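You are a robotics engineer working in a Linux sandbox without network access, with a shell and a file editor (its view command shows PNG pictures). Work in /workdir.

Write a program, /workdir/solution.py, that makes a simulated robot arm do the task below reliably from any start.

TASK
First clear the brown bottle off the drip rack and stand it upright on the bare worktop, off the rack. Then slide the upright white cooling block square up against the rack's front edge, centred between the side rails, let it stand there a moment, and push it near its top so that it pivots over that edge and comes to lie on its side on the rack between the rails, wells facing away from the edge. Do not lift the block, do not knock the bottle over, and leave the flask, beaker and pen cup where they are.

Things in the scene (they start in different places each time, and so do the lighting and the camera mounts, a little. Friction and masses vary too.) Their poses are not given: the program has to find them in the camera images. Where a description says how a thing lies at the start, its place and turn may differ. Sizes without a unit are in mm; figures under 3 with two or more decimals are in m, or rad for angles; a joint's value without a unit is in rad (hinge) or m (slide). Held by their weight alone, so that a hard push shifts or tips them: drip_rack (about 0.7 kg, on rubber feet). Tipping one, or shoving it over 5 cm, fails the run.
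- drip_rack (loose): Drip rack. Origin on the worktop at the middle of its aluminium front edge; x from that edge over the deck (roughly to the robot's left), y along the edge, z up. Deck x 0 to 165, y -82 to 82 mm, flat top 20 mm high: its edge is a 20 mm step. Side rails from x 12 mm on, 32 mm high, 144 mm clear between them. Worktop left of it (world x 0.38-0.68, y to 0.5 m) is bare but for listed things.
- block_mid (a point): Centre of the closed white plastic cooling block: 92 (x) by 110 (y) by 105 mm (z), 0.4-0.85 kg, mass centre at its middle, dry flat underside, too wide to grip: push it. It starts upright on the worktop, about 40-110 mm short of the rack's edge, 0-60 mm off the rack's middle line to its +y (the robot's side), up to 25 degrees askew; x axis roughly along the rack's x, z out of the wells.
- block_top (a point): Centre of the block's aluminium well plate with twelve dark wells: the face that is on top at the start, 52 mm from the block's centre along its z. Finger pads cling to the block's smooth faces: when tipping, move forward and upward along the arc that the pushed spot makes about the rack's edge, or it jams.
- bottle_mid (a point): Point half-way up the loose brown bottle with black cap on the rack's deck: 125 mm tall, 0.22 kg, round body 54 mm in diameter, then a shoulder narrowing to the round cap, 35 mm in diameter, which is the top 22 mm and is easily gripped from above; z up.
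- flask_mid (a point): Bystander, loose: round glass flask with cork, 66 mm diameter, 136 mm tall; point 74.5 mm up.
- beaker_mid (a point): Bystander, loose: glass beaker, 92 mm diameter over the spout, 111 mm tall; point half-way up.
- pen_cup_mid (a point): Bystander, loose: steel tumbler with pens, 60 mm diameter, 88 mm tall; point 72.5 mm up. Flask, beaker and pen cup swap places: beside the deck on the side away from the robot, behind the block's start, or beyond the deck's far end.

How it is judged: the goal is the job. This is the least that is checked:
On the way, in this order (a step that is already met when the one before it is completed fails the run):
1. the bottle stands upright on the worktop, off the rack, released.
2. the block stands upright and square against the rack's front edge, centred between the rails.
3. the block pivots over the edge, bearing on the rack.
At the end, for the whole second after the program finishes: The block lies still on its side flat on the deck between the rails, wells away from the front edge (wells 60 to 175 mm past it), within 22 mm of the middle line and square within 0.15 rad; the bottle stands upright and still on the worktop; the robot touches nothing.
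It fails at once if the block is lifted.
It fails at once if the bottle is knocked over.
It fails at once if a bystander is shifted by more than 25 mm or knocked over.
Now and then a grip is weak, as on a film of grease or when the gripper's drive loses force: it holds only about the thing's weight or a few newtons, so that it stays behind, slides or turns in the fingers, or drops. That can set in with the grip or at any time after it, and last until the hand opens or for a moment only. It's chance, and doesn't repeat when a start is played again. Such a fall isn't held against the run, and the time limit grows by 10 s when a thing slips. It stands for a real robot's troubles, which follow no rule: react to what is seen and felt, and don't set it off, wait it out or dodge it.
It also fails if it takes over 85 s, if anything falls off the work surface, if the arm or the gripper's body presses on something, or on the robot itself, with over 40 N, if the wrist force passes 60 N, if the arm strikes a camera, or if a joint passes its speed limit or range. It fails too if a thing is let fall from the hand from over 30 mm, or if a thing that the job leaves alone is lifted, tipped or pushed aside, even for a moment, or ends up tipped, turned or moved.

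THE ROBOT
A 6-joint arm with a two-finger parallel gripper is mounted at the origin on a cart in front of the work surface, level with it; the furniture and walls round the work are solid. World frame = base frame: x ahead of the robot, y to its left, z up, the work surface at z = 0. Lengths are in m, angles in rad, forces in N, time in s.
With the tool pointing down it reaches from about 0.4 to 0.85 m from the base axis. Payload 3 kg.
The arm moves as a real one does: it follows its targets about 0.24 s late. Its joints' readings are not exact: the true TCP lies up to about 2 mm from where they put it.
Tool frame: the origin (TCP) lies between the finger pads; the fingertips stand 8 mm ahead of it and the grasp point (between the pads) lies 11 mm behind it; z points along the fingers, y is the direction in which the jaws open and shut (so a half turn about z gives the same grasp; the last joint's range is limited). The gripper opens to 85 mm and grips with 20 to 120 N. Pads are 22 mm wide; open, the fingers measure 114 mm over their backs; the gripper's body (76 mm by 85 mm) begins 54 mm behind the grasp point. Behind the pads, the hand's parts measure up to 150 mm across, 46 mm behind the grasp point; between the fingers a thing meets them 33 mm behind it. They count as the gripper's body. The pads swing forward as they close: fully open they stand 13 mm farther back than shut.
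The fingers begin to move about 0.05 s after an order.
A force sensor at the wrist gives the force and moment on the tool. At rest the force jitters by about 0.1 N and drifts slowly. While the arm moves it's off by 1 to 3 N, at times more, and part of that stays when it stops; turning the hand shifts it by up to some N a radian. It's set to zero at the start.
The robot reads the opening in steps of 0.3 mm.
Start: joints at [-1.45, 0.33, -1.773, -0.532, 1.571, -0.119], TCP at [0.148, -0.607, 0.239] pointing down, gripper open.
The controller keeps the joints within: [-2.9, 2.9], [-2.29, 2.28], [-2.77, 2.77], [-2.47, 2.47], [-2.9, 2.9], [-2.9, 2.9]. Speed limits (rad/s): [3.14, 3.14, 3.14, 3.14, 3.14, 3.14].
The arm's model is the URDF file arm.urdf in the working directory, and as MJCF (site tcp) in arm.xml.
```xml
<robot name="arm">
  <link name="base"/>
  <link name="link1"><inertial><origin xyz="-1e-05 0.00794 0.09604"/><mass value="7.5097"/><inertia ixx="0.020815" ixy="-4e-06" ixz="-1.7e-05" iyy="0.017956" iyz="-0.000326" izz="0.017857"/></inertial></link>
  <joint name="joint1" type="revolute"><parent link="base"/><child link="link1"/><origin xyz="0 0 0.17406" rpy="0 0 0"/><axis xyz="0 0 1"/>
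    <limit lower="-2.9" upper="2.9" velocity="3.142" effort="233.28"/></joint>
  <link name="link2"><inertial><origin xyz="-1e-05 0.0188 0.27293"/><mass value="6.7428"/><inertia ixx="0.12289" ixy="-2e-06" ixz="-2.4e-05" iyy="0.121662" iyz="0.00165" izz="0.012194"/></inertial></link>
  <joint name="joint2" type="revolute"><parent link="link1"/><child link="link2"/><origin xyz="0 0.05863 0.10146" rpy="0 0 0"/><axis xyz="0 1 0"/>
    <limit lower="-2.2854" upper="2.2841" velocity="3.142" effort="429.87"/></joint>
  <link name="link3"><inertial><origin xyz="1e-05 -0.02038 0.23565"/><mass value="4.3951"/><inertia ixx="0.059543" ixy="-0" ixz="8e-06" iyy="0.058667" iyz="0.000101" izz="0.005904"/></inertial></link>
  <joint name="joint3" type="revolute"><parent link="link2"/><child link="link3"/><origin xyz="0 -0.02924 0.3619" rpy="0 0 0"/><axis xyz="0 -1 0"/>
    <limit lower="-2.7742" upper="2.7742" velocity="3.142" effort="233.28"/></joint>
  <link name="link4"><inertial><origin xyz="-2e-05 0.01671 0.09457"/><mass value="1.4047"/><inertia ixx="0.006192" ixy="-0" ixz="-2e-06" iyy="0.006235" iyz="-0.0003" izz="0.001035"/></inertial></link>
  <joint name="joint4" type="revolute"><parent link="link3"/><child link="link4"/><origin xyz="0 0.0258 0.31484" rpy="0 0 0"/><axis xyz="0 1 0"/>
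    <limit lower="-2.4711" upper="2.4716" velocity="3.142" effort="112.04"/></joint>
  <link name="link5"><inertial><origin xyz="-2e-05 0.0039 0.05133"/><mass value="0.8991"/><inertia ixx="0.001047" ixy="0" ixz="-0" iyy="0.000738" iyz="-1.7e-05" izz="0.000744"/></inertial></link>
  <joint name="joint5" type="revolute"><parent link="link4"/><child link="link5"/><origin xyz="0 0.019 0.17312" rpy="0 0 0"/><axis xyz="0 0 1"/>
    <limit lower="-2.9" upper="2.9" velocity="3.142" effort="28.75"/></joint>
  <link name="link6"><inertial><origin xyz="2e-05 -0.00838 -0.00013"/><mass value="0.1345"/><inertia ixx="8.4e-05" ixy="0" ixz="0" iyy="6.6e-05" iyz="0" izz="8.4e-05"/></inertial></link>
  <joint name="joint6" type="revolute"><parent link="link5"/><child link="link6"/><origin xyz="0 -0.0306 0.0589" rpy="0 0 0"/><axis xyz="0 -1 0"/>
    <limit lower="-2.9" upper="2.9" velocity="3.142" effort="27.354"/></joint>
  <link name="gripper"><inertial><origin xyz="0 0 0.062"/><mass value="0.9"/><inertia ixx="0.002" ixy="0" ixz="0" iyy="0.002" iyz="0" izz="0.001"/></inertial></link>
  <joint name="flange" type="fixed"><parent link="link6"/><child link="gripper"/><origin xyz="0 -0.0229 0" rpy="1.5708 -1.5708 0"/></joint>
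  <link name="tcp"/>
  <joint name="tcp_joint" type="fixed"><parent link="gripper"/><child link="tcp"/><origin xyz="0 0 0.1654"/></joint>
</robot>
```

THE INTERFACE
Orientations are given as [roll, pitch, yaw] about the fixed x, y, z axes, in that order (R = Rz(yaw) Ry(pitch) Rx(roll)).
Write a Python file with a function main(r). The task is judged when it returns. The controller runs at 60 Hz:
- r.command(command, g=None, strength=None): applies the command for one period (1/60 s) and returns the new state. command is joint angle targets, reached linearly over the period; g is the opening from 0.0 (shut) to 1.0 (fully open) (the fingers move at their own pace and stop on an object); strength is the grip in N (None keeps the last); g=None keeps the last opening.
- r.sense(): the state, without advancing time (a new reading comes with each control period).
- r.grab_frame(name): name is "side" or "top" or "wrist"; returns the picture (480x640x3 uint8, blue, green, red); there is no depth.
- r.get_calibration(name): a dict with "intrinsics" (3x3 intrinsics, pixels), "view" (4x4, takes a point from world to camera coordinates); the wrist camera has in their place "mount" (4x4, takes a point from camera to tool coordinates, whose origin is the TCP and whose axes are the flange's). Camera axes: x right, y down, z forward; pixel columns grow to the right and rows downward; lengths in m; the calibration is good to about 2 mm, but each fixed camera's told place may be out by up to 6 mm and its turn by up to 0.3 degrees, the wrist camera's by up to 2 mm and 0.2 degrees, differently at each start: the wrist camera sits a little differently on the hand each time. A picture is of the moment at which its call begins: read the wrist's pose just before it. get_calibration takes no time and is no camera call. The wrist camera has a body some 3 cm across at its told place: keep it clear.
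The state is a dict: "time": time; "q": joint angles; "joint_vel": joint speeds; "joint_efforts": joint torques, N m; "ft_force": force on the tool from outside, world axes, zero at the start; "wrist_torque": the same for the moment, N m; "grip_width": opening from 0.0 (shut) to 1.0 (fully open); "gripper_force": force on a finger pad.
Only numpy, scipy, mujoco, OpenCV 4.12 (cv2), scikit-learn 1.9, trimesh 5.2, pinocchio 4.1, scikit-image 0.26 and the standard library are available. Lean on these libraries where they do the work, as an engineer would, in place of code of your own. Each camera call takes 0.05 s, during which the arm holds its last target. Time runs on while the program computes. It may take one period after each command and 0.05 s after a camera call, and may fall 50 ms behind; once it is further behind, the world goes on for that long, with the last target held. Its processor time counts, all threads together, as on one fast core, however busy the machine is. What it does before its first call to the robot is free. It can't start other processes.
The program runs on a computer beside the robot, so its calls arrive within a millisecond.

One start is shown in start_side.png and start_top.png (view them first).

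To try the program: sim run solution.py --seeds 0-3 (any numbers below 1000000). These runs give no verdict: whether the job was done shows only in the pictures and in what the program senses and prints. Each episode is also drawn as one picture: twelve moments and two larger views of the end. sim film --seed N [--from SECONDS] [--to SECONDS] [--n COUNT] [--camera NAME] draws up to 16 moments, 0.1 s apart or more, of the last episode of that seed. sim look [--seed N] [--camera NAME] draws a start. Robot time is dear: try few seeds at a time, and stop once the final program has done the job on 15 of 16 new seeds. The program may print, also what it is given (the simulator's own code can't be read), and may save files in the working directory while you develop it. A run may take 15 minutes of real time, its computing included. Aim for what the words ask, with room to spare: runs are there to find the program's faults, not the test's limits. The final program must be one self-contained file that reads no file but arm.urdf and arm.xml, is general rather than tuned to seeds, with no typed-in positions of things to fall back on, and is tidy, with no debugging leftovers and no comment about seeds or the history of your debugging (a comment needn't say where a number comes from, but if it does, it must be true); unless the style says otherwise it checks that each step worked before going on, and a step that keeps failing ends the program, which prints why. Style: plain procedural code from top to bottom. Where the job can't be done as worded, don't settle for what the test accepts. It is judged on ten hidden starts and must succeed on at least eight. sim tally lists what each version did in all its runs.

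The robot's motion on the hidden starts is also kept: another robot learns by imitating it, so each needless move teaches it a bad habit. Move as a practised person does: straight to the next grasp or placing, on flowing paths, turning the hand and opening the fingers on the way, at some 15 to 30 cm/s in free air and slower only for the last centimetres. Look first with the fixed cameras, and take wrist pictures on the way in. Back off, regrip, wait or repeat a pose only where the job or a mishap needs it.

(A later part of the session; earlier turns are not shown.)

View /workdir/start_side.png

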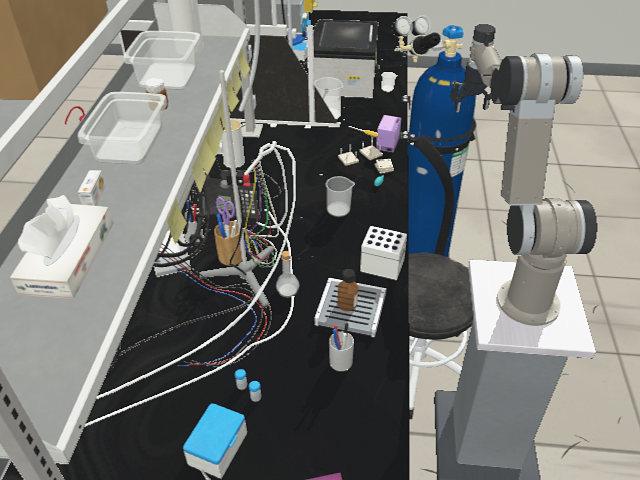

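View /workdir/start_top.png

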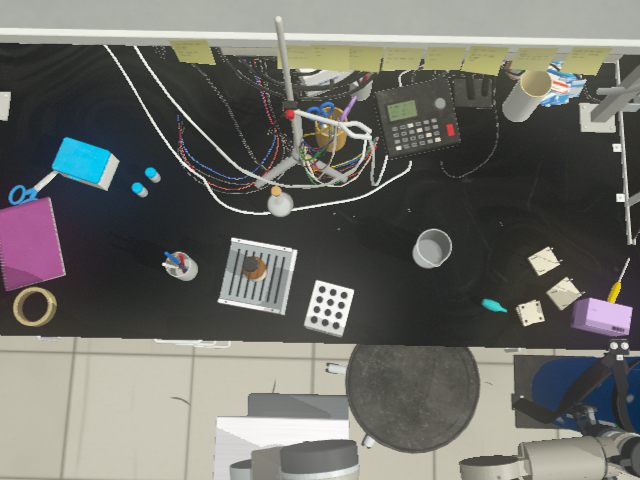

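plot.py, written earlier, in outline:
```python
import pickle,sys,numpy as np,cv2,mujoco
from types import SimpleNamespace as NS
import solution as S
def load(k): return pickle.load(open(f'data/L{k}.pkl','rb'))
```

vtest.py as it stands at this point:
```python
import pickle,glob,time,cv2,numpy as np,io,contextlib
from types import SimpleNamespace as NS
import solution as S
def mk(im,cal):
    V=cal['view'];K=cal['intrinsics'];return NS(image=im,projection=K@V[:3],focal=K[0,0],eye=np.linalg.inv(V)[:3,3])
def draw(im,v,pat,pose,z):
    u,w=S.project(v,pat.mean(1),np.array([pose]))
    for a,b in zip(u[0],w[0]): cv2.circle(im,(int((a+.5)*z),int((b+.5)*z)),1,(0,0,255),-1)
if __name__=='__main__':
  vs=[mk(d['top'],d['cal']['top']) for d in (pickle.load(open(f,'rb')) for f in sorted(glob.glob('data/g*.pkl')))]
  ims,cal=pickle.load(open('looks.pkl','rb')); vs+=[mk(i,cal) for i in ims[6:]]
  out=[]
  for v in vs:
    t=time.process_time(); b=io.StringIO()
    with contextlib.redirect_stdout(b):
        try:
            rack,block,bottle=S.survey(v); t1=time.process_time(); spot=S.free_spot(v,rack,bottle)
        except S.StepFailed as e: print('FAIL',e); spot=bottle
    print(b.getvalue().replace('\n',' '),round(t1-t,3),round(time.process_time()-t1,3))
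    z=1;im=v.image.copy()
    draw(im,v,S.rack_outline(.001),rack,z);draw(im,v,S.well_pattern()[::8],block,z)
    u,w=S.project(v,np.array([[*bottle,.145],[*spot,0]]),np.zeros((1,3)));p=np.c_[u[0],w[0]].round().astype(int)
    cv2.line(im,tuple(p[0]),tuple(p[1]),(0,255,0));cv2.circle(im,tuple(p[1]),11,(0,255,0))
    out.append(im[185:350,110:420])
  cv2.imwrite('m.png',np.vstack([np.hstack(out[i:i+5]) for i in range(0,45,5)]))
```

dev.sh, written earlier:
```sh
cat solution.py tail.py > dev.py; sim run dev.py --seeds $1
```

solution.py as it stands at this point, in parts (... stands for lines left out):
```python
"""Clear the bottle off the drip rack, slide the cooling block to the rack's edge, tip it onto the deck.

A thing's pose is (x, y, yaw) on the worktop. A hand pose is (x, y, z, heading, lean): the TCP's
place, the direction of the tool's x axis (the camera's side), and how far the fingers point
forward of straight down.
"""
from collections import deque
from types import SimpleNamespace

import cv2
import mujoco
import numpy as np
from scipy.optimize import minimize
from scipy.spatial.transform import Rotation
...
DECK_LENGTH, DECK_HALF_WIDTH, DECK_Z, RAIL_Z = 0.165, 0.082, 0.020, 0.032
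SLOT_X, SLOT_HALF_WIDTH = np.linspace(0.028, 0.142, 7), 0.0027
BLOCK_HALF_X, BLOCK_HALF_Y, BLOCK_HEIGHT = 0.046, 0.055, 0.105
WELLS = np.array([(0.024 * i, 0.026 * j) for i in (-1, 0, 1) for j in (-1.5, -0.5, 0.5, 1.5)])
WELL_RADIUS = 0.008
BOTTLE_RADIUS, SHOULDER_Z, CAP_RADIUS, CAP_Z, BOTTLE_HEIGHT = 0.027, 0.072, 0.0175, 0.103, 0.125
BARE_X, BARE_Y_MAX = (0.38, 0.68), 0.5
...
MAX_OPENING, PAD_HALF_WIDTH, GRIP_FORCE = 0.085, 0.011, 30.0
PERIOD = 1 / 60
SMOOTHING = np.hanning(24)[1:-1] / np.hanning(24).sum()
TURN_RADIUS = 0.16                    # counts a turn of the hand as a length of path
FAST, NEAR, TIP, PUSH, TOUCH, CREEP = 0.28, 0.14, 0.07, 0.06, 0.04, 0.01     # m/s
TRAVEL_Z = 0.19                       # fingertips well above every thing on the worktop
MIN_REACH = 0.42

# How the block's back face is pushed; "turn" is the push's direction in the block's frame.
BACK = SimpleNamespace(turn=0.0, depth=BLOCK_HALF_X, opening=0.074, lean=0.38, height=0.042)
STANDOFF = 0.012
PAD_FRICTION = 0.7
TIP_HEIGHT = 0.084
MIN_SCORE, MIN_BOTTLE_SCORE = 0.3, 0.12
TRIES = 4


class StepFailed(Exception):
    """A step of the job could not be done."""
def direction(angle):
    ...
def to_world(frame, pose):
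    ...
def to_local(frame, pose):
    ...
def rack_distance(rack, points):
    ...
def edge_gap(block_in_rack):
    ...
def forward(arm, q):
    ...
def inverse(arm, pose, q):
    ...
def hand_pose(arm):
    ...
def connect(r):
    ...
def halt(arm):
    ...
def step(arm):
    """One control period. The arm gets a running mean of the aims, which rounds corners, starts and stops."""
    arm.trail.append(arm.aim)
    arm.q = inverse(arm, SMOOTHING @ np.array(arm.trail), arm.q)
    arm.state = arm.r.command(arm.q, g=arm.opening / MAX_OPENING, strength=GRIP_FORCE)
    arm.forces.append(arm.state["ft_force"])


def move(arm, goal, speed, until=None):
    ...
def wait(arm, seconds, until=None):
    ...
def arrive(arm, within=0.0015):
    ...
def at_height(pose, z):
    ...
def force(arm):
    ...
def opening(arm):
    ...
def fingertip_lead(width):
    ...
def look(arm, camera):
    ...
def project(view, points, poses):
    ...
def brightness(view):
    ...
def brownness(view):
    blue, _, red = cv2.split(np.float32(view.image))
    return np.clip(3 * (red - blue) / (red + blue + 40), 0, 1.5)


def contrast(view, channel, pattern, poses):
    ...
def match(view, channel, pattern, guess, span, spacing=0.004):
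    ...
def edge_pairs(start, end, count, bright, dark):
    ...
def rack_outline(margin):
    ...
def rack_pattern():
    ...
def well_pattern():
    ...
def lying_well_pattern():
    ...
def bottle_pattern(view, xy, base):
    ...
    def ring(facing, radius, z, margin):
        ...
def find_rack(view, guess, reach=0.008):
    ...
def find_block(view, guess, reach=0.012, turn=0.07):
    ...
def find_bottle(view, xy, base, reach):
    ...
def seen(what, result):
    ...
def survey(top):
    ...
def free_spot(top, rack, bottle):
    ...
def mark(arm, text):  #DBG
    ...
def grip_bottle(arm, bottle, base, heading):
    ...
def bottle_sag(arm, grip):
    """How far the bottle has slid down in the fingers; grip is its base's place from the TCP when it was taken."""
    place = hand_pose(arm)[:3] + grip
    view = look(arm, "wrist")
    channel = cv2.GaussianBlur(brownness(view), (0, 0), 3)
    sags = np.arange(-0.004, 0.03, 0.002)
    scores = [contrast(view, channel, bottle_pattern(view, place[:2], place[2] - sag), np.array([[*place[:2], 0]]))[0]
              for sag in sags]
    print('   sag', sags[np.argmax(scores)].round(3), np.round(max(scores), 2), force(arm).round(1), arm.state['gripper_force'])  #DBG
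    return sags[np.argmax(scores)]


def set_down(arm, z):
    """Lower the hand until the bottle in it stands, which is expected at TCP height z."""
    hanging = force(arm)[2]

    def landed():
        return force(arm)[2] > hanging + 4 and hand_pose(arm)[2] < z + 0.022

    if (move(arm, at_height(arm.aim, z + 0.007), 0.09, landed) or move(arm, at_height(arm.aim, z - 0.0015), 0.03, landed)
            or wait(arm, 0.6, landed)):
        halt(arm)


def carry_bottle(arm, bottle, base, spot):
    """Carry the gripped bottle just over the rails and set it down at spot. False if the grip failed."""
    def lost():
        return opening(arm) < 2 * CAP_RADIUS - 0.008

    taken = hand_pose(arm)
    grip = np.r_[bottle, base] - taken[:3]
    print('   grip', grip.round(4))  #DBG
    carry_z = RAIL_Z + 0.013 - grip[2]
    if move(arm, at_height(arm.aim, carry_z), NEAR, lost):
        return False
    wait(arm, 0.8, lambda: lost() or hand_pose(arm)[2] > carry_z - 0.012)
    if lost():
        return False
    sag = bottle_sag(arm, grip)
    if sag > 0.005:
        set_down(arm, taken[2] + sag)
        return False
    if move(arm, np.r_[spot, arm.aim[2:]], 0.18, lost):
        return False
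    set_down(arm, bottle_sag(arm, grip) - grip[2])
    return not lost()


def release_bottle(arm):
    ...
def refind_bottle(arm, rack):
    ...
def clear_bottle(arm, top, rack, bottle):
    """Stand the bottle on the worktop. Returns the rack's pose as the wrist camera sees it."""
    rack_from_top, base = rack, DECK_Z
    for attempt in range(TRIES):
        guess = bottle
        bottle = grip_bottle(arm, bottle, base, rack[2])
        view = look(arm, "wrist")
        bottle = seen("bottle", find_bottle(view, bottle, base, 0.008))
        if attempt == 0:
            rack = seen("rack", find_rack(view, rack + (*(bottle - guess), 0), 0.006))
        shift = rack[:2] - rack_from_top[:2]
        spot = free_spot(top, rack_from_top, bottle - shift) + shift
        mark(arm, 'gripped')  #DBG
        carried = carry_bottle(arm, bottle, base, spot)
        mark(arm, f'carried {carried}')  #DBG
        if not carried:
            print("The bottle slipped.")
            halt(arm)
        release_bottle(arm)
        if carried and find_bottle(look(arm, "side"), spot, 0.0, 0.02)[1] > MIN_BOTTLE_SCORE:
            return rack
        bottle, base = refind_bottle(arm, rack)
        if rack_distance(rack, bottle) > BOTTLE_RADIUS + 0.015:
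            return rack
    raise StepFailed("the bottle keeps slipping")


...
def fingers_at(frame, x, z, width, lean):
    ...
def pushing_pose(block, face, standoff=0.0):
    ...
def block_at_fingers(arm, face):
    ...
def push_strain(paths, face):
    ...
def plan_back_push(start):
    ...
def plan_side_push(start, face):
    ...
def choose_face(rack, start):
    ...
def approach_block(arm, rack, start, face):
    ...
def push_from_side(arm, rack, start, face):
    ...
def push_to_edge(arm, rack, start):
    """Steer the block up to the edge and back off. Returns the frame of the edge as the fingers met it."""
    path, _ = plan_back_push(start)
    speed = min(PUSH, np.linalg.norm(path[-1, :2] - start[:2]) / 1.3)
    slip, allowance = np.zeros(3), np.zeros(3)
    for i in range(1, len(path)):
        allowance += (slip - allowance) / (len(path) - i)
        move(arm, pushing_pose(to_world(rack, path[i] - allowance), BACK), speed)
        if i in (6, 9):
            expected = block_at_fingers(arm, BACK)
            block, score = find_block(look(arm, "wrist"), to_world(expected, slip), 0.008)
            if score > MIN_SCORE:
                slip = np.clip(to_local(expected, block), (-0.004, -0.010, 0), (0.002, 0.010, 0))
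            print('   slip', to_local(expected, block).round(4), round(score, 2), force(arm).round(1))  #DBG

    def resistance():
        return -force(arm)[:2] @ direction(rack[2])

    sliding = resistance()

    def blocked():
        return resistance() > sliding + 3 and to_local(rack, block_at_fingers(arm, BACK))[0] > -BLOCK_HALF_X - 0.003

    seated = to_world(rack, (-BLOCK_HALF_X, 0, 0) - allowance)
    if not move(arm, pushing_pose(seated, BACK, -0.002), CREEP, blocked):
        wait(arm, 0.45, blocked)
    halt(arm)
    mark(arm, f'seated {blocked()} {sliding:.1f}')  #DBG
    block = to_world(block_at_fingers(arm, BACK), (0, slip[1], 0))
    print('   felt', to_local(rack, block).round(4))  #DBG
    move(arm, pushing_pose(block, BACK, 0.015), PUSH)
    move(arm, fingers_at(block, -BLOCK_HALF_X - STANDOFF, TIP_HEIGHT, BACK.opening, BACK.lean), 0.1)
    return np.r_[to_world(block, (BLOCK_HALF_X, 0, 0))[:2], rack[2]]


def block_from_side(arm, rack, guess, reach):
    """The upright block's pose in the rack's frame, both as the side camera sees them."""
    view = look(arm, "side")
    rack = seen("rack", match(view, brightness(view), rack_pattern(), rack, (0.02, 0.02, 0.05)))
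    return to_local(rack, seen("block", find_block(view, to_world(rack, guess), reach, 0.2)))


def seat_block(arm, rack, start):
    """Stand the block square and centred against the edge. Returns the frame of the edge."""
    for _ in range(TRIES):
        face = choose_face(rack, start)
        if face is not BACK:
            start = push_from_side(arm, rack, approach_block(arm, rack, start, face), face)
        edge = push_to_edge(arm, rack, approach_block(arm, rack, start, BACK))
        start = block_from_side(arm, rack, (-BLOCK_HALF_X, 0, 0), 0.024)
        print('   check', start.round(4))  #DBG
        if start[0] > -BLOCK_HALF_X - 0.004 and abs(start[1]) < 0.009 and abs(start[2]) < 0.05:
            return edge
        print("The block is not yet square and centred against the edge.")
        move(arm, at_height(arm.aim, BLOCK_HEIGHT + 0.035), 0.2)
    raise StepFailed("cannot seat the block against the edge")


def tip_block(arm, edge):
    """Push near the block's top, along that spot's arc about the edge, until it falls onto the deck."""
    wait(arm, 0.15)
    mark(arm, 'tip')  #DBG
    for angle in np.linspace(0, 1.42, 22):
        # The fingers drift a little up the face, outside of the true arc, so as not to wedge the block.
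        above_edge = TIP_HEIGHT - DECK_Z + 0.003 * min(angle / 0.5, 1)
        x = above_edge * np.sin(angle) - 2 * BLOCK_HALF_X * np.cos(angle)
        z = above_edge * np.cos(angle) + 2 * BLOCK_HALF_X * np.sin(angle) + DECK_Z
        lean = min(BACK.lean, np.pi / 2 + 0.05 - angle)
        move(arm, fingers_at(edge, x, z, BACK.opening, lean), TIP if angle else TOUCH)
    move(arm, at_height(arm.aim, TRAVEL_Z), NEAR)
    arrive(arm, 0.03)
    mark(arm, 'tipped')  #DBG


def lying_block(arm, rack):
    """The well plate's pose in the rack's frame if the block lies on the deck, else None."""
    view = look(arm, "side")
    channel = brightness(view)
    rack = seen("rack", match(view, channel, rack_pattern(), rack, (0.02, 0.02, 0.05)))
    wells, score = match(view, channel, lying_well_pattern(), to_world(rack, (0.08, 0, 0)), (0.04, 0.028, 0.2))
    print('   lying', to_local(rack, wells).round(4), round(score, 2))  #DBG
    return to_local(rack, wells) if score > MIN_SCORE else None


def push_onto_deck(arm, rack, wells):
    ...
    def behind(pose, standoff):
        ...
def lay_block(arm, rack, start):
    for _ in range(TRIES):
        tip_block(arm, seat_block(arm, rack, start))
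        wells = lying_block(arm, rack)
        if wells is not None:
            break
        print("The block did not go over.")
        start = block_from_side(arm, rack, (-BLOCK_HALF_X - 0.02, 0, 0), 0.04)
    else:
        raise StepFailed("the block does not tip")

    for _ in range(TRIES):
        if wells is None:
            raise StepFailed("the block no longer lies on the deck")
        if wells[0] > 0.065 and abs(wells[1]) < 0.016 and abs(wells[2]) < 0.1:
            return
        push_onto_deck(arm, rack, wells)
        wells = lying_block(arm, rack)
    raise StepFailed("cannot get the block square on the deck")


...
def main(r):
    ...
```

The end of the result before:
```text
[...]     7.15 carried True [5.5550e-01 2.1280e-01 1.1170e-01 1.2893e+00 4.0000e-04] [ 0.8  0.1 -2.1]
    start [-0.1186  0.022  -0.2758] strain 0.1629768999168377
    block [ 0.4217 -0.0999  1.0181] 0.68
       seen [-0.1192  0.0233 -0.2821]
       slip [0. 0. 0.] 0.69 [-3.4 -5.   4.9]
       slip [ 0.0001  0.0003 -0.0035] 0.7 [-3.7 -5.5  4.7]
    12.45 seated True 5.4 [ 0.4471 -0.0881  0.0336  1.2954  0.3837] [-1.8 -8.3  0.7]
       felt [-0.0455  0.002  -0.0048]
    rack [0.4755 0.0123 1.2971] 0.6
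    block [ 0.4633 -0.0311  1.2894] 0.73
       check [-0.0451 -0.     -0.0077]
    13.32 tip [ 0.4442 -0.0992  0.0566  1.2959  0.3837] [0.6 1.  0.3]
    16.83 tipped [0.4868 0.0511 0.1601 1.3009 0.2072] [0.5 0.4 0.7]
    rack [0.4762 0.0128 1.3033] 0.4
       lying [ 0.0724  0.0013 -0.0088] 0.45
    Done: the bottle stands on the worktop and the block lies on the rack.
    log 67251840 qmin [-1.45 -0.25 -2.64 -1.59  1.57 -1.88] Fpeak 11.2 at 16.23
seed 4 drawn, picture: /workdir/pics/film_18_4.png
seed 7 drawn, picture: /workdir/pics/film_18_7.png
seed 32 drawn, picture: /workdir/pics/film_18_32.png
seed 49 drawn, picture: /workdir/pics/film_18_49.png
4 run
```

```bash
cd /workdir; python plot.py 3246397587 15 25; cp p.png p1.png; python - <<'E'
from plot import *
np.set_printoptions(suppress=True,linewidth=200)
for k,rack,t0 in ((2532197832,[.4956,-.0802,1.4281],17),(3246397587,[.531,.0002,1.3789],17.5)):
  L=load(k);arm.aim=np.array([0,0,0,1.5,0]);rack=np.array(rack)
  for s in L['states'][::4]:
    if t0<s['time']<t0+2.8:
        arm.state=s;h=S.hand_pose(arm);le=S.fingertip_lead(.074);c,n=np.cos(h[4]),np.sin(h[4])
        l=S.to_local(rack,h[[0,1,3]]);x=l[0]+.011*c+le*n;z=h[2]+.011*n-le*c-.02
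        print('%.2f x %.1f y %.1f z %.1f r %.1f ang %.0f lean %.2f'%(s['time'],x*1e3,l[1]*1e3,z*1e3,np.hypot(x,z)*1e3,np.degrees(np.arctan2(x,z)+np.arctan2(92,67)),h[4]),np.round([s['ft_force'][:2]@S.direction(rack[2]),s['ft_force'][2]],1))
  print()
E
sim film --seed 32 --from 18.4 --to 19.9 --n 16 --camera wrist; sim film --seed 32 --camera foo
```

View /workdir/p1.png

```text
17.03 x -94.3 y -1.5 z 68.3 r 116.5 ang -0 lean 0.38 [-1.  -0.8]
17.10 x -91.2 y -1.1 z 70.4 r 115.2 ang 2 lean 0.37 [-3.7 -1.6]
17.17 x -88.3 y -1.0 z 73.1 r 114.6 ang 4 lean 0.37 [-4.7  1.3]
17.23 x -85.1 y -0.8 z 76.0 r 114.1 ang 6 lean 0.37 [-4.8  2.1]
17.30 x -81.6 y -0.8 z 79.1 r 113.6 ang 8 lean 0.38 [-5.2  0.8]
17.37 x -78.1 y -0.7 z 82.1 r 113.3 ang 10 lean 0.38 [-5.3  1.5]
17.43 x -74.6 y -0.6 z 85.1 r 113.1 ang 13 lean 0.38 [-5.3  2.6]
17.50 x -71.0 y -0.6 z 88.0 r 113.1 ang 15 lean 0.38 [-4.4  2.1]
17.57 x -67.3 y -0.6 z 90.8 r 113.0 ang 17 lean 0.38 [-5.   3.1]
17.63 x -63.4 y -0.5 z 93.5 r 113.0 ang 20 lean 0.38 [-4.7  3.9]
17.70 x -59.5 y -0.5 z 96.0 r 112.9 ang 22 lean 0.38 [-4.6  3.2]
17.77 x -55.5 y -0.4 z 98.3 r 112.9 ang 24 lean 0.38 [-3.3  2.7]
17.83 x -51.5 y -0.3 z 100.4 r 112.9 ang 27 lean 0.38 [-3.   1.4]
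17.90 x -47.4 y -0.2 z 102.3 r 112.8 ang 29 lean 0.38 [-2.4  1.4]
17.97 x -43.4 y -0.1 z 104.1 r 112.8 ang 31 lean 0.38 [-1.9 -0.1]
18.03 x -39.2 y 0.0 z 105.7 r 112.7 ang 34 lean 0.38 [-1.5  0.3]
18.10 x -35.0 y 0.1 z 107.1 r 112.7 ang 36 lean 0.38 [-0.9  0.2]
18.17 x -30.8 y 0.4 z 108.2 r 112.5 ang 38 lean 0.38 [-0.2  0.5]
18.23 x -26.4 y 0.7 z 109.0 r 112.2 ang 40 lean 0.38 [-0.2  0.7]
18.30 x -21.9 y 1.2 z 109.6 r 111.8 ang 43 lean 0.38 [-1.   0.7]
18.37 x -17.8 y 1.1 z 110.5 r 111.9 ang 45 lean 0.38 [-1.3 -0.6]
18.43 x -13.6 y 0.7 z 111.5 r 112.3 ang 47 lean 0.38 [-0.7 -0.3]
18.50 x -9.4 y 0.5 z 112.2 r 112.6 ang 49 lean 0.38 [-1.4  0. ]
18.57 x -5.1 y 0.3 z 112.7 r 112.8 ang 51 lean 0.38 [-0.8 -0.2]
18.63 x -0.8 y 0.1 z 112.9 r 112.9 ang 54 lean 0.38 [ 0.1 -0.3]
18.70 x 3.5 y 0.0 z 113.1 r 113.2 ang 56 lean 0.38 [-0.7 -0.1]
18.77 x 7.8 y -0.2 z 113.4 r 113.7 ang 58 lean 0.38 [-1.   0.4]
18.83 x 12.1 y -0.5 z 113.8 r 114.5 ang 60 lean 0.38 [-0.8  0.5]
18.90 x 16.3 y -0.8 z 114.4 r 115.5 ang 62 lean 0.38 [-0.2 -0.8]
18.97 x 20.8 y -1.2 z 114.5 r 116.3 ang 64 lean 0.38 [-0.9 -0.1]
19.03 x 26.0 y -1.3 z 113.5 r 116.4 ang 67 lean 0.38 [0.3 1.3]
19.10 x 30.8 y -1.4 z 112.1 r 116.3 ang 69 lean 0.37 [0.7 4. ]
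19.17 x 34.8 y -1.5 z 110.7 r 116.0 ang 71 lean 0.35 [ 1.5 10.6]
19.23 x 39.1 y -1.6 z 109.5 r 116.3 ang 74 lean 0.33 [ 3.4 14.5]
19.30 x 43.0 y -1.6 z 108.3 r 116.5 ang 76 lean 0.30 [ 3.1 12.7]
19.37 x 46.1 y -1.4 z 107.3 r 116.8 ang 77 lean 0.28 [2.4 5.2]
19.43 x 48.5 y -0.5 z 106.6 r 117.1 ang 78 lean 0.25 [1.  0.8]
19.50 x 50.4 y 0.2 z 106.7 r 118.0 ang 79 lean 0.24 [ 0.6 -0.7]
19.57 x 51.7 y 0.6 z 110.9 r 122.3 ang 79 lean 0.22 [0.5 1.2]
19.63 x 52.8 y 2.8 z 115.4 r 126.9 ang 79 lean 0.22 [ 0.2 -0.9]
19.70 x 53.3 y 2.8 z 122.9 r 133.9 ang 77 lean 0.21 [-0.6 -0.3]
19.77 x 53.6 y 2.5 z 131.2 r 141.7 ang 76 lean 0.21 [-0.4  0.3]

17.57 x -95.6 y -3.6 z 67.6 r 117.1 ang -1 lean 0.38 [-0.3 -0.6]
17.63 x -92.6 y -3.9 z 69.9 r 116.0 ang 1 lean 0.38 [-0.7 -0.4]
17.70 x -89.7 y -4.1 z 72.6 r 115.4 ang 3 lean 0.38 [-2.7 -1.2]
17.77 x -86.7 y -3.7 z 75.3 r 114.8 ang 5 lean 0.38 [-4.3  0.4]
17.83 x -83.7 y -3.5 z 78.3 r 114.7 ang 7 lean 0.38 [-6.4  1.1]
17.90 x -80.7 y -3.4 z 81.4 r 114.6 ang 9 lean 0.38 [-5.4  1.8]
17.97 x -77.3 y -3.5 z 84.6 r 114.6 ang 12 lean 0.38 [-5.4  2.2]
18.03 x -73.8 y -3.4 z 87.5 r 114.5 ang 14 lean 0.38 [-4.9  2.2]
18.10 x -70.2 y -3.2 z 90.4 r 114.4 ang 16 lean 0.38 [-4.1  1.2]
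18.17 x -66.4 y -3.0 z 93.0 r 114.3 ang 18 lean 0.38 [-4.1  2.2]
18.23 x -62.6 y -2.9 z 95.5 r 114.2 ang 21 lean 0.38 [-4.3  3.1]
18.30 x -58.6 y -2.7 z 97.9 r 114.1 ang 23 lean 0.38 [-5.1  3. ]
18.37 x -54.6 y -2.4 z 100.1 r 114.0 ang 25 lean 0.38 [-3.8  3.3]
18.43 x -50.5 y -2.2 z 102.0 r 113.8 ang 28 lean 0.38 [-4.1  4.5]
18.50 x -46.4 y -2.0 z 103.8 r 113.7 ang 30 lean 0.38 [-3.5  3.8]
18.57 x -42.2 y -1.8 z 105.3 r 113.5 ang 32 lean 0.38 [-2.9  2.9]
18.63 x -38.0 y -1.6 z 106.7 r 113.3 ang 34 lean 0.38 [-2.4  1.9]
18.70 x -33.8 y -1.3 z 107.9 r 113.1 ang 37 lean 0.38 [-1.8  2. ]
18.77 x -29.5 y -1.0 z 108.8 r 112.7 ang 39 lean 0.38 [-2.6  2.3]
18.83 x -25.2 y -0.6 z 109.5 r 112.4 ang 41 lean 0.38 [-1.5  4.9]
18.90 x -20.8 y -0.2 z 110.0 r 112.0 ang 43 lean 0.38 [-2.3  4. ]
18.97 x -16.6 y -0.1 z 110.6 r 111.9 ang 45 lean 0.38 [-1.4  0. ]
19.03 x -12.3 y -0.3 z 111.6 r 112.3 ang 48 lean 0.38 [-0.7 -0.4]
19.10 x -8.2 y -0.8 z 112.8 r 113.1 ang 50 lean 0.38 [-1.1 -0.1]
19.17 x -3.7 y -1.4 z 114.2 r 114.3 ang 52 lean 0.38 [-1.1 -0.5]
19.23 x 0.6 y -1.9 z 115.6 r 115.6 ang 54 lean 0.38 [-0.9  0.6]
19.30 x 5.0 y -2.2 z 116.0 r 116.1 ang 56 lean 0.38 [-1.2  0.6]
19.37 x 9.5 y -2.3 z 115.5 r 115.9 ang 59 lean 0.38 [-0.4  4.9]
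19.43 x 14.1 y -2.5 z 115.0 r 115.9 ang 61 lean 0.38 [-0.3  9.3]
19.50 x 18.7 y -2.5 z 114.5 r 116.0 ang 63 lean 0.38 [ 0.7 10.1]
19.57 x 23.7 y -2.5 z 113.8 r 116.2 ang 66 lean 0.38 [1.2 7.8]
19.63 x 28.8 y -2.2 z 112.8 r 116.5 ang 68 lean 0.38 [1.2 7.6]
19.70 x 33.3 y -2.0 z 111.8 r 116.6 ang 71 lean 0.36 [ 1.9 11.7]
19.77 x 37.6 y -1.3 z 110.3 r 116.5 ang 73 lean 0.35 [ 1.8 12.6]
19.83 x 41.7 y -0.0 z 108.2 r 116.0 ang 75 lean 0.32 [ 5.3 14.7]
19.90 x 45.3 y 0.8 z 106.5 r 115.7 ang 77 lean 0.30 [ 4.  10.6]
19.97 x 47.7 y 1.7 z 105.1 r 115.4 ang 78 lean 0.27 [0.2 0.1]
20.03 x 49.6 y 1.7 z 104.9 r 116.0 ang 79 lean 0.25 [-0.1 -0.6]
20.10 x 50.8 y 1.7 z 106.8 r 118.3 ang 79 lean 0.23 [ 0.7 -0.7]
20.17 x 51.7 y 1.1 z 112.4 r 123.8 ang 79 lean 0.22 [1.  0.7]
20.23 x 52.4 y 0.7 z 119.6 r 130.6 ang 78 lean 0.21 [ 1.5 -0. ]

picture: /workdir/pics/part_1_32.png
refused: cameras: side, top, wrist
```

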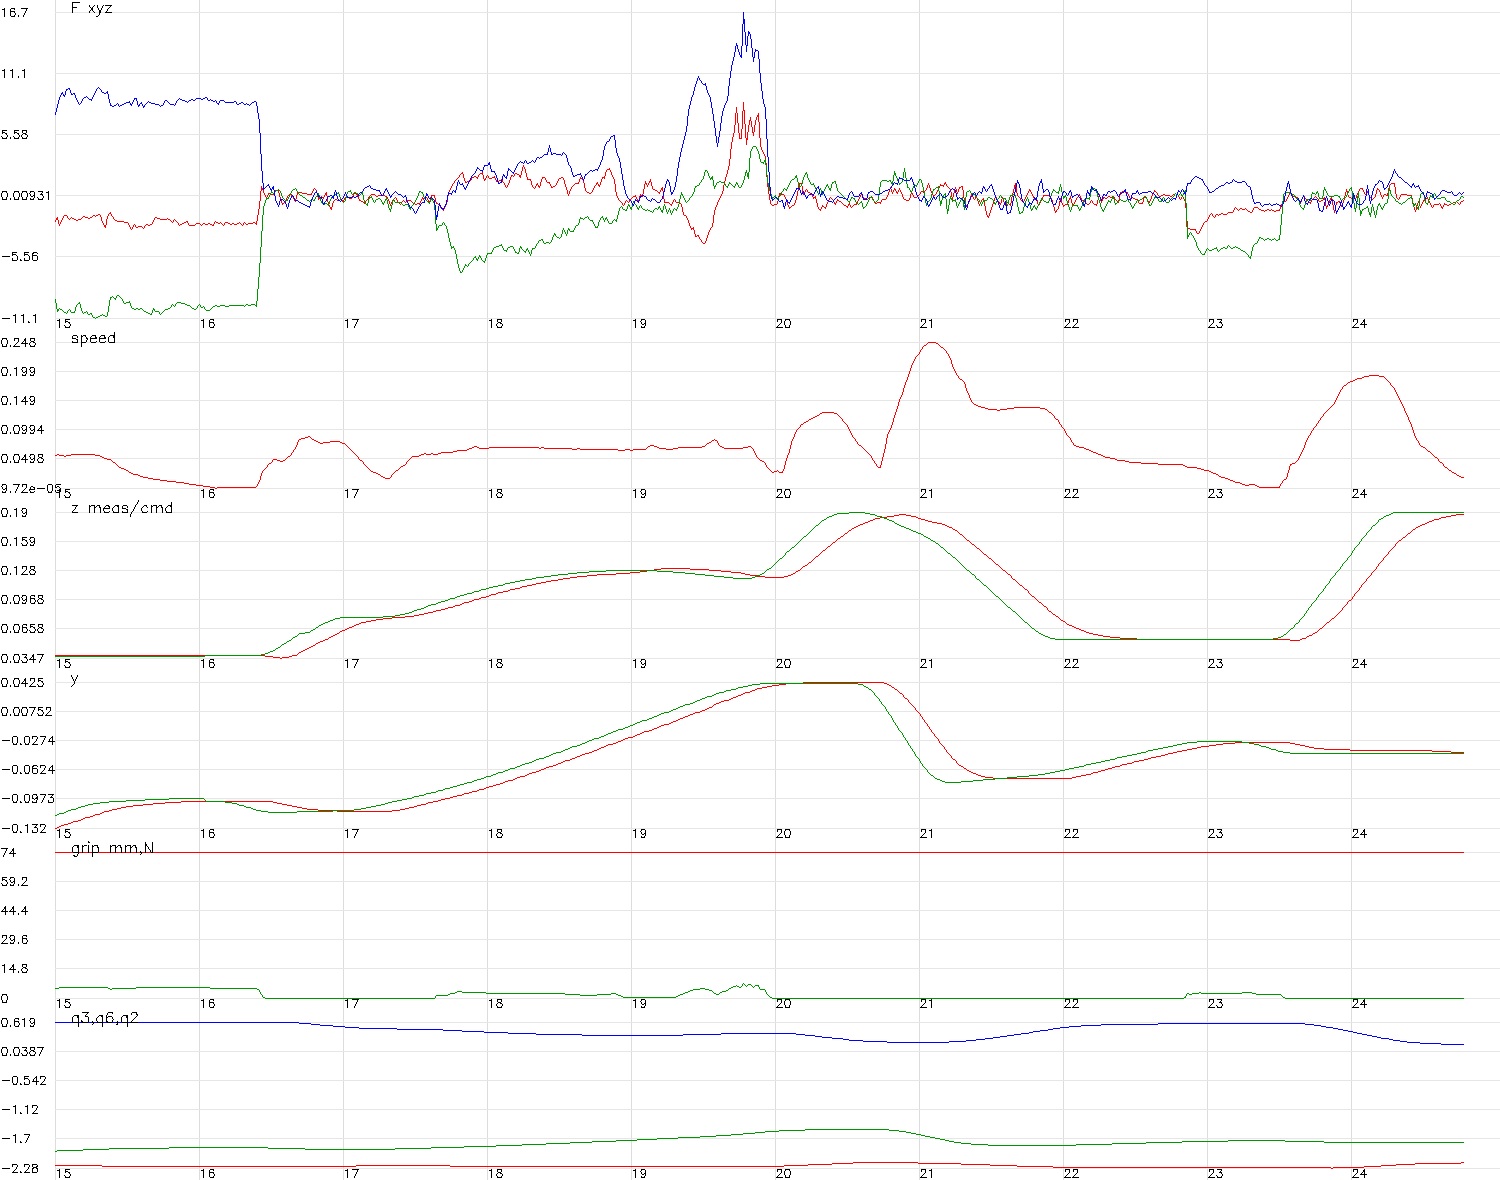

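```bash
cd /workdir; python - <<'E'
s=open('solution.py').read()
def rep(a,b,n=1):
    global s
    assert s.count(a)==n,a
    s=s.replace(a,b)
rep(s[s.index("    for angle in np.linspace(0, 1.42"):s.index("        move(arm, fingers_at(edge")],'''    for angle in np.linspace(0, 1.5, 22):
        # The fingers drift a little up the face, outside of the true arc, and turn with the block
        # before their flat ends meet it: either would otherwise wedge it against the edge.
        above_edge = TIP_HEIGHT - DECK_Z + np.interp(angle, (0, 0.5, 1.5), (0, 0.003, 0.007))
        x = above_edge * np.sin(angle) - 2 * BLOCK_HALF_X * np.cos(angle)
        z = above_edge * np.cos(angle) + 2 * BLOCK_HALF_X * np.sin(angle) + DECK_Z
        lean = min(BACK.lean, 1.35 - angle)
''')
rep("TIP_HEIGHT = 0.084","TIP_HEIGHT = 0.082")
rep("np.clip(3 * (red","np.clip(4 * (red")
rep("""    arm.state = arm.r.command(arm.q, g=""","""    target = np.clip(arm.q, *(arm.model.jnt_range + (0.04, -0.04)).T)
    arm.state = arm.r.command(target, g=""")
# sag and set-down
rep("    return sags[np.argmax(scores)]\n","    return max(sags[np.argmax(scores)] - 0.003, 0)\n")
rep('''"""How far the bottle has slid down in the fingers; grip''','''"""How far at least the bottle has slid down in the fingers; grip''')
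rep('''def set_down(''','''def cap_lost(arm):
    return opening(arm) < 2 * CAP_RADIUS - 0.008


def set_down(''')
rep("        return force(arm)[2] > hanging + 4 and hand_pose(arm)[2] < z + 0.022","        return cap_lost(arm) or (force(arm)[2] > hanging + 4 and hand_pose(arm)[2] < z + 0.022)")
rep("""    def lost():
        return opening(arm) < 2 * CAP_RADIUS - 0.008
""","""    lost = partial(cap_lost, arm)""")
rep("from types","from functools import partial\nfrom types")
rep("partial(cap_lost, arm)\n","partial(cap_lost, arm)\n")
rep("""    if sag > 0.005:
        set_down""","""    if sag > 0.002:
        halt(arm)
        set_down""")
rep("""        bottle = seen("bottle", find_bottle(view, bottle, base, 0.008))
""","""        bottle, _ = find_bottle(view, bottle, base, 0.008)
""")
# seating
rep(s[s.index("    def blocked():"):s.index("    halt(arm)\n    mark(arm, f'seated")],'''    def seated():
        gap = -BLOCK_HALF_X - to_local(rack, block_at_fingers(arm, BACK))[0] - slip[0]
        return gap < -0.001 or (gap < 0.003 and resistance() > sliding + 3)

    if not move(arm, pushing_pose(to_world(rack, (-BLOCK_HALF_X, 0, 0) - allowance), BACK, -0.0035), CREEP, seated):
        wait(arm, 0.6, seated)
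''')
rep("{blocked()}","{seated()}")
# side-camera checks
rep(s[s.index("def block_from_side"):s.index("def seat_block")],'''def block_from_side(arm, rack, guess, reach):
    """The rack's pose as the side camera sees it, and the upright block's pose in the rack's frame."""
    view = look(arm, "side")
    rack = seen("rack", find_rack(view, rack, 0.018))
    return rack, to_local(rack, seen("block", find_block(view, to_world(rack, guess), reach, 0.2)))


''')
rep('''Returns the frame of the edge."""
    for''','''

    Returns the frame of the edge and the rack's pose as the side camera sees it.
    """
    for''')
rep("against the edge. \n","against the edge.\n")
rep("        start = block_from_side(arm, rack, (-BLOCK_HALF_X, 0, 0)","        rack_from_side, start = block_from_side(arm, rack, (-BLOCK_HALF_X, 0, 0)")
rep("            return edge\n","            return edge, rack_from_side\n")
rep('''    channel = brightness(view)
    rack = seen("rack", match(view, channel, rack_pattern(), rack, (0.02, 0.02, 0.05)))
''','''    channel, pattern = brightness(view), rack_pattern()
    rack, _ = match(view, channel, pattern[pattern[:, 0, 0] > 0.08], rack, (0.009, 0.009, 0.04), 0.003)
    print('   rack', rack.round(4), _)  #DBG
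''')
rep("""        tip_block(arm, seat_block(arm, rack, start))
        wells = lying_block(arm, rack)
""","""        edge, rack_from_side = seat_block(arm, rack, start)
        tip_block(arm, edge)
        wells = lying_block(arm, rack_from_side)
""")
rep("        start = block_from_side(arm, rack, (-BLOCK_HALF_X - 0.02","        _, start = block_from_side(arm, rack, (-BLOCK_HALF_X - 0.02")
rep("        wells = lying_block(arm, rack)\n","        wells = lying_block(arm, rack_from_side)\n")
rep("wells[0] > 0.065","wells[0] > 0.064")
open('solution.py','w').write(s)
E
cat > sweep.py <<'E'
import numpy as np,solution as S,mujoco,io,contextlib
from types import SimpleNamespace as NS
m=mujoco.MjModel.from_xml_path('arm.xml');arm=NS(model=m,data=mujoco.MjData(m));rng=np.random.default_rng(0)
res=[]
while len(res)<600:
    rack=np.array([rng.uniform(.43,.545),rng.uniform(-.17,.04),np.radians(rng.uniform(72,102))]);sk=np.radians(rng.uniform(-25,25))
    st=np.array([-rng.uniform(.04,.11)-.046*np.cos(sk)-.055*abs(np.sin(sk)),rng.uniform(0,.06),sk]);b=S.to_world(rack,st)
    if b[0]<.405: continue
    with contextlib.redirect_stdout(io.StringIO()): f=S.choose_face(rack,st)
    out=[]
    for P in [S.pushing_pose(b,f,.012),S.at_height(S.pushing_pose(b,f,.024),.16),S.pushing_pose(S.to_world(rack,(-.046,0,0)),S.BACK,.015)]:
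        q=np.array([-.4,.4,-2.1,-1,1.57,-1.5])
        for _ in range(12): q=S.inverse(arm,P,q)
        S.forward(arm,q);p=arm.data.xpos[4];out.append((q[2],q[5],q[3],np.hypot(*p[:2]),p[2]))
    o=np.array(out);res.append((f is not S.BACK,*o.min(0),*b,f.lean))
R=np.array(res);np.set_printoptions(suppress=True,precision=3,linewidth=200)
print('side share',R[:,0].mean())
for k in (0,1):
    A=R[R[:,0]==k];print(A[np.argsort(A[:,1])[:5]]);print(np.percentile(A[:,1],[1,5,20]))
print(np.percentile(R[:,2],[0,1,5]))
E
python sweep.py; python vtest.py | awk '{print $14,$15,$16}' | head -0; sh dev.sh 100-103 | grep -vE "^    (rack|block|spot) |drawn"
```

```text
side share 0.3016666666666667
[[ 0.    -2.648 -1.911 -1.537  0.18   0.261  0.413 -0.076  1.134  0.38 ]
 [ 0.    -2.598 -1.92  -1.492  0.195  0.265  0.414 -0.134  1.012  0.38 ]
 [ 0.    -2.581 -1.917 -1.582  0.199  0.254  0.428 -0.162  0.857  0.38 ]
 [ 0.    -2.573 -1.811 -1.721  0.197  0.238  0.471 -0.097  0.868  0.38 ]
 [ 0.    -2.569 -1.824 -1.727  0.198  0.237  0.474 -0.097  0.861  0.38 ]]
[-2.569 -2.485 -2.345]
[[ 1.    -2.621 -2.222 -1.249  0.176  0.292  0.408 -0.179  1.976 -0.14 ]
 [ 1.    -2.608 -2.19  -1.163  0.177  0.289  0.426 -0.131  1.981 -0.175]
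 [ 1.    -2.606 -2.215 -1.255  0.18   0.291  0.44  -0.129  2.006 -0.104]
 [ 1.    -2.604 -2.202 -1.304  0.182  0.29   0.456 -0.092  2.113 -0.067]
 [ 1.    -2.602 -2.192 -1.35   0.184  0.29   0.442 -0.155  2.037 -0.032]]
[-2.606 -2.599 -2.586]
[-2.883 -2.736 -2.633]
seed 100: ran (22.13 s)
  peaks (forces smoothed over 0.04 s; joint_speed as a share of its limit): {'wrist_N': 16.32, 'joint_speed': 0.64}
  printed:
    bottle [ 0.5154 -0.0023] 0.26
    bottle [0.5181 0.008 ] 0.3
    4.13 gripped [5.1840e-01 7.9000e-03 1.3050e-01 1.2782e+00 2.0000e-04] [0.1 1.2 2. ]
       grip [-0.0007 -0.0025 -0.1105]
       sag 0.002 0.31 [ 0.4  0.2 -2.4] 30.07963958365345
       sag 0.0 0.32 [-0.3 -0.2 -1.7] 30.072919648331293
    6.95 carried True [5.8000e-01 1.5110e-01 1.1030e-01 1.2777e+00 8.0000e-04] [-1.5  0.7  2.6]
    start [-0.097   0.0359  0.348 ] strain 2.5183746226258257
       seen [-0.1003  0.037   0.3463]
    10.58 side [-0.0909 -0.0058  0.0828] [ 0.4222 -0.134   0.0892 -0.1758 -0.1151] [-4.5  2.2  2.3]
       seen [-0.0917 -0.0042  0.1149]
       slip [-0.0017  0.0011 -0.003 ] 0.59 [-2.1 -9.4  8.3]
       slip [-0.0014  0.0011  0.0001] 0.58 [-1.8 -9.2  8.1]
    15.58 seated True 10.6 [ 0.49   -0.1529  0.0372  1.2725  0.3753] [ -3.7 -13.2   8. ]
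       felt [-0.0441 -0.0012 -0.0008]
       check [-0.0459 -0.0029 -0.0062]
    16.43 tip [ 0.4848 -0.1636  0.0542  1.273   0.3807] [0.3 0.2 0.3]
    20.28 tipped [ 0.532  -0.0057  0.1611  1.2737 -0.1473] [0.1 1.  0.2]
       rack [ 0.5189 -0.0552  1.2797] 0.614157497882843
       lying [0.0753 0.002  0.0064] 0.49
    Done: the bottle stands on the worktop and the block lies on the rack.
    log 84678970 qmin [-1.45 -0.1  -2.56 -1.21  1.42 -2.1 ] Fpeak 16.7 at 15.62
seed 101: ran (23.52 s)
  peaks (forces smoothed over 0.04 s; joint_speed as a share of its limit): {'wrist_N': 9.77, 'joint_speed': 0.34}
  printed:
    bottle [0.4725 0.1117] 0.42
    bottle [0.4706 0.1105] 0.42
    4.40 gripped [4.7090e-01 1.1050e-01 1.3040e-01 1.5822e+00 1.0000e-04] [-0.2 -0.4  2. ]
       grip [ 0.0002  0.0003 -0.1104]
       sag 0.0 0.29 [-0.1 -0.3 -2.1] 30.068113028537482
       sag 0.0 0.3 [ 0.4 -0.8 -2.1] 30.06162165402202
    7.25 carried True [5.9680e-01 2.0160e-01 1.1040e-01 1.5827e+00 5.0000e-04] [-0.9 -0.3  1.9]
    start [-0.1492  0.0441 -0.1041] strain 0.5761196048458094
       seen [-0.1493  0.0459 -0.1018]
       slip [-0.0014  0.0039  0.0043] 0.74 [-2.6 -4.7  2.6]
       slip [-0.0012  0.0043  0.0041] 0.73 [-1.6 -4.5  3.1]
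    13.18 seated True 1.9 [ 0.4704 -0.0709  0.0365  1.5871  0.3795] [-0.5 -4.9  2.7]
       felt [-0.0448 -0.0004 -0.0006]
       check [-0.0471  0.0005 -0.0056]
    14.05 tip [ 0.4668 -0.0828  0.0548  1.5868  0.3828] [-0.5 -0.8 -1.2]
    17.90 tipped [ 0.4619  0.0823  0.162   1.5882 -0.1469] [ 1.   0.  -0.5]
       rack [0.4665 0.0254 1.584 ] 0.619242250919342
       lying [0.0635 0.0063 0.0272] 0.42
       rack [0.466  0.0254 1.5815] 0.7304311990737915
       lying [0.0816 0.0025 0.0095] 0.43
    Done: the bottle stands on the worktop and the block lies on the rack.
    log 211781408 qmin [-1.45 -0.2  -2.44 -1.21  1.42 -2.26] Fpeak 10.0 at 13.28
seed 102: ran (18.52 s)
  peaks (forces smoothed over 0.04 s; joint_speed as a share of its limit): {'wrist_N': 7.06, 'joint_speed': 0.26}
  printed:
    bottle [ 0.4951 -0.0137] 0.44
    bottle [ 0.4888 -0.0167] 0.39
    4.05 gripped [ 0.4892 -0.0165  0.1304  1.4143 -0.    ] [ 0.4 -0.1  1.7]
       grip [-1.000e-04  1.100e-03 -1.104e-01]
       sag 0.0 0.26 [-0.5  0.2 -2.4] 30.059987077256665
       sag 0.0 0.28 [ 0.4  0.4 -2.2] 30.060678912559524
    6.70 carried True [5.759e-01 7.300e-02 1.103e-01 1.414e+00 3.000e-04] [-1.1 -0.   2.8]
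    start [-0.1155  0.0277  0.0483] strain 0.8346307509287844
       seen [-0.1153  0.0296  0.0538]
       slip [0.0004 0.0036 0.0029] 0.7 [-1.8 -4.1  2. ]
       slip [0.0004 0.0043 0.0035] 0.7 [-1.7 -3.7  1.7]
    11.93 seated True 2.9 [ 0.4526 -0.2329  0.0362  1.4176  0.3795] [-2.8 -6.1 -0.2]
       felt [-0.047   0.0001 -0.0003]
       check [-0.0479 -0.0021 -0.0032]
    12.80 tip [ 0.4467 -0.2434  0.054   1.4173  0.3837] [ 0.1 -0.9 -0.5]
    16.65 tipped [ 0.4696 -0.0801  0.1616  1.4182 -0.1455] [0.1 0.7 0.8]
       rack [ 0.4624 -0.1451  1.4174] 0.6157416701316833
       lying [ 0.0683 -0.0005  0.0051] 0.52
    Done: the bottle stands on the worktop and the block lies on the rack.
    log 3895698772 qmin [-1.45 -0.03 -2.4  -1.14  1.42 -2.41] Fpeak 9.4 at 10.25
seed 103: ran (19.05 s)
  peaks (forces smoothed over 0.04 s; joint_speed as a share of its limit): {'wrist_N': 8.58, 'joint_speed': 0.26}
  printed:
    bottle [0.488 0.08 ] 0.35
    bottle [0.4885 0.0677] 0.29
    4.52 gripped [ 4.8870e-01  6.8000e-02  1.3030e-01  1.7251e+00 -1.0000e-04] [-0.3 -0.   1.2]
       grip [ 0.0011 -0.0002 -0.1103]
       sag 0.0 0.29 [-0.7 -0.9 -1.8] 30.062780935841147
       sag 0.002 0.34 [-0.3  0.7 -2.5] 30.061708997382084
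    7.22 carried True [4.0580e-01 1.6850e-01 1.1000e-01 1.7251e+00 1.0000e-04] [-1.6 -0.1  2.7]
    start [-0.1048  0.0063  0.1381] strain 0.5229179891494277
       seen [-0.1042  0.0077  0.1362]
       slip [-0.0012  0.0002 -0.0035] 0.66 [ 0.7 -4.6  2.8]
       slip [-0.0009  0.0011 -0.0013] 0.64 [-0.4 -2.5 -1.4]
    12.48 seated True 1.9 [ 0.5269 -0.1345  0.0363  1.7277  0.3793] [-0.6 -5.4 -0.8]
       felt [-0.0446 -0.     -0.0004]
       check [-0.0465 -0.0008  0.0051]
    13.33 tip [ 0.5282 -0.1457  0.0552  1.7274  0.3829] [0.3 0.1 0. ]
    17.18 tipped [ 0.4993  0.0169  0.1614  1.7283 -0.1451] [-0.5 -0.  -0.6]
       rack [ 0.5058 -0.0279  1.738 ] 0.6256338953971863
       lying [0.0692 0.0015 0.0118] 0.45
    Done: the bottle stands on the worktop and the block lies on the rack.
    log 1758370296 qmin [-1.45 -0.02 -2.53 -1.23  1.42 -2.48] Fpeak 11.2 at 7.27
4 run
```

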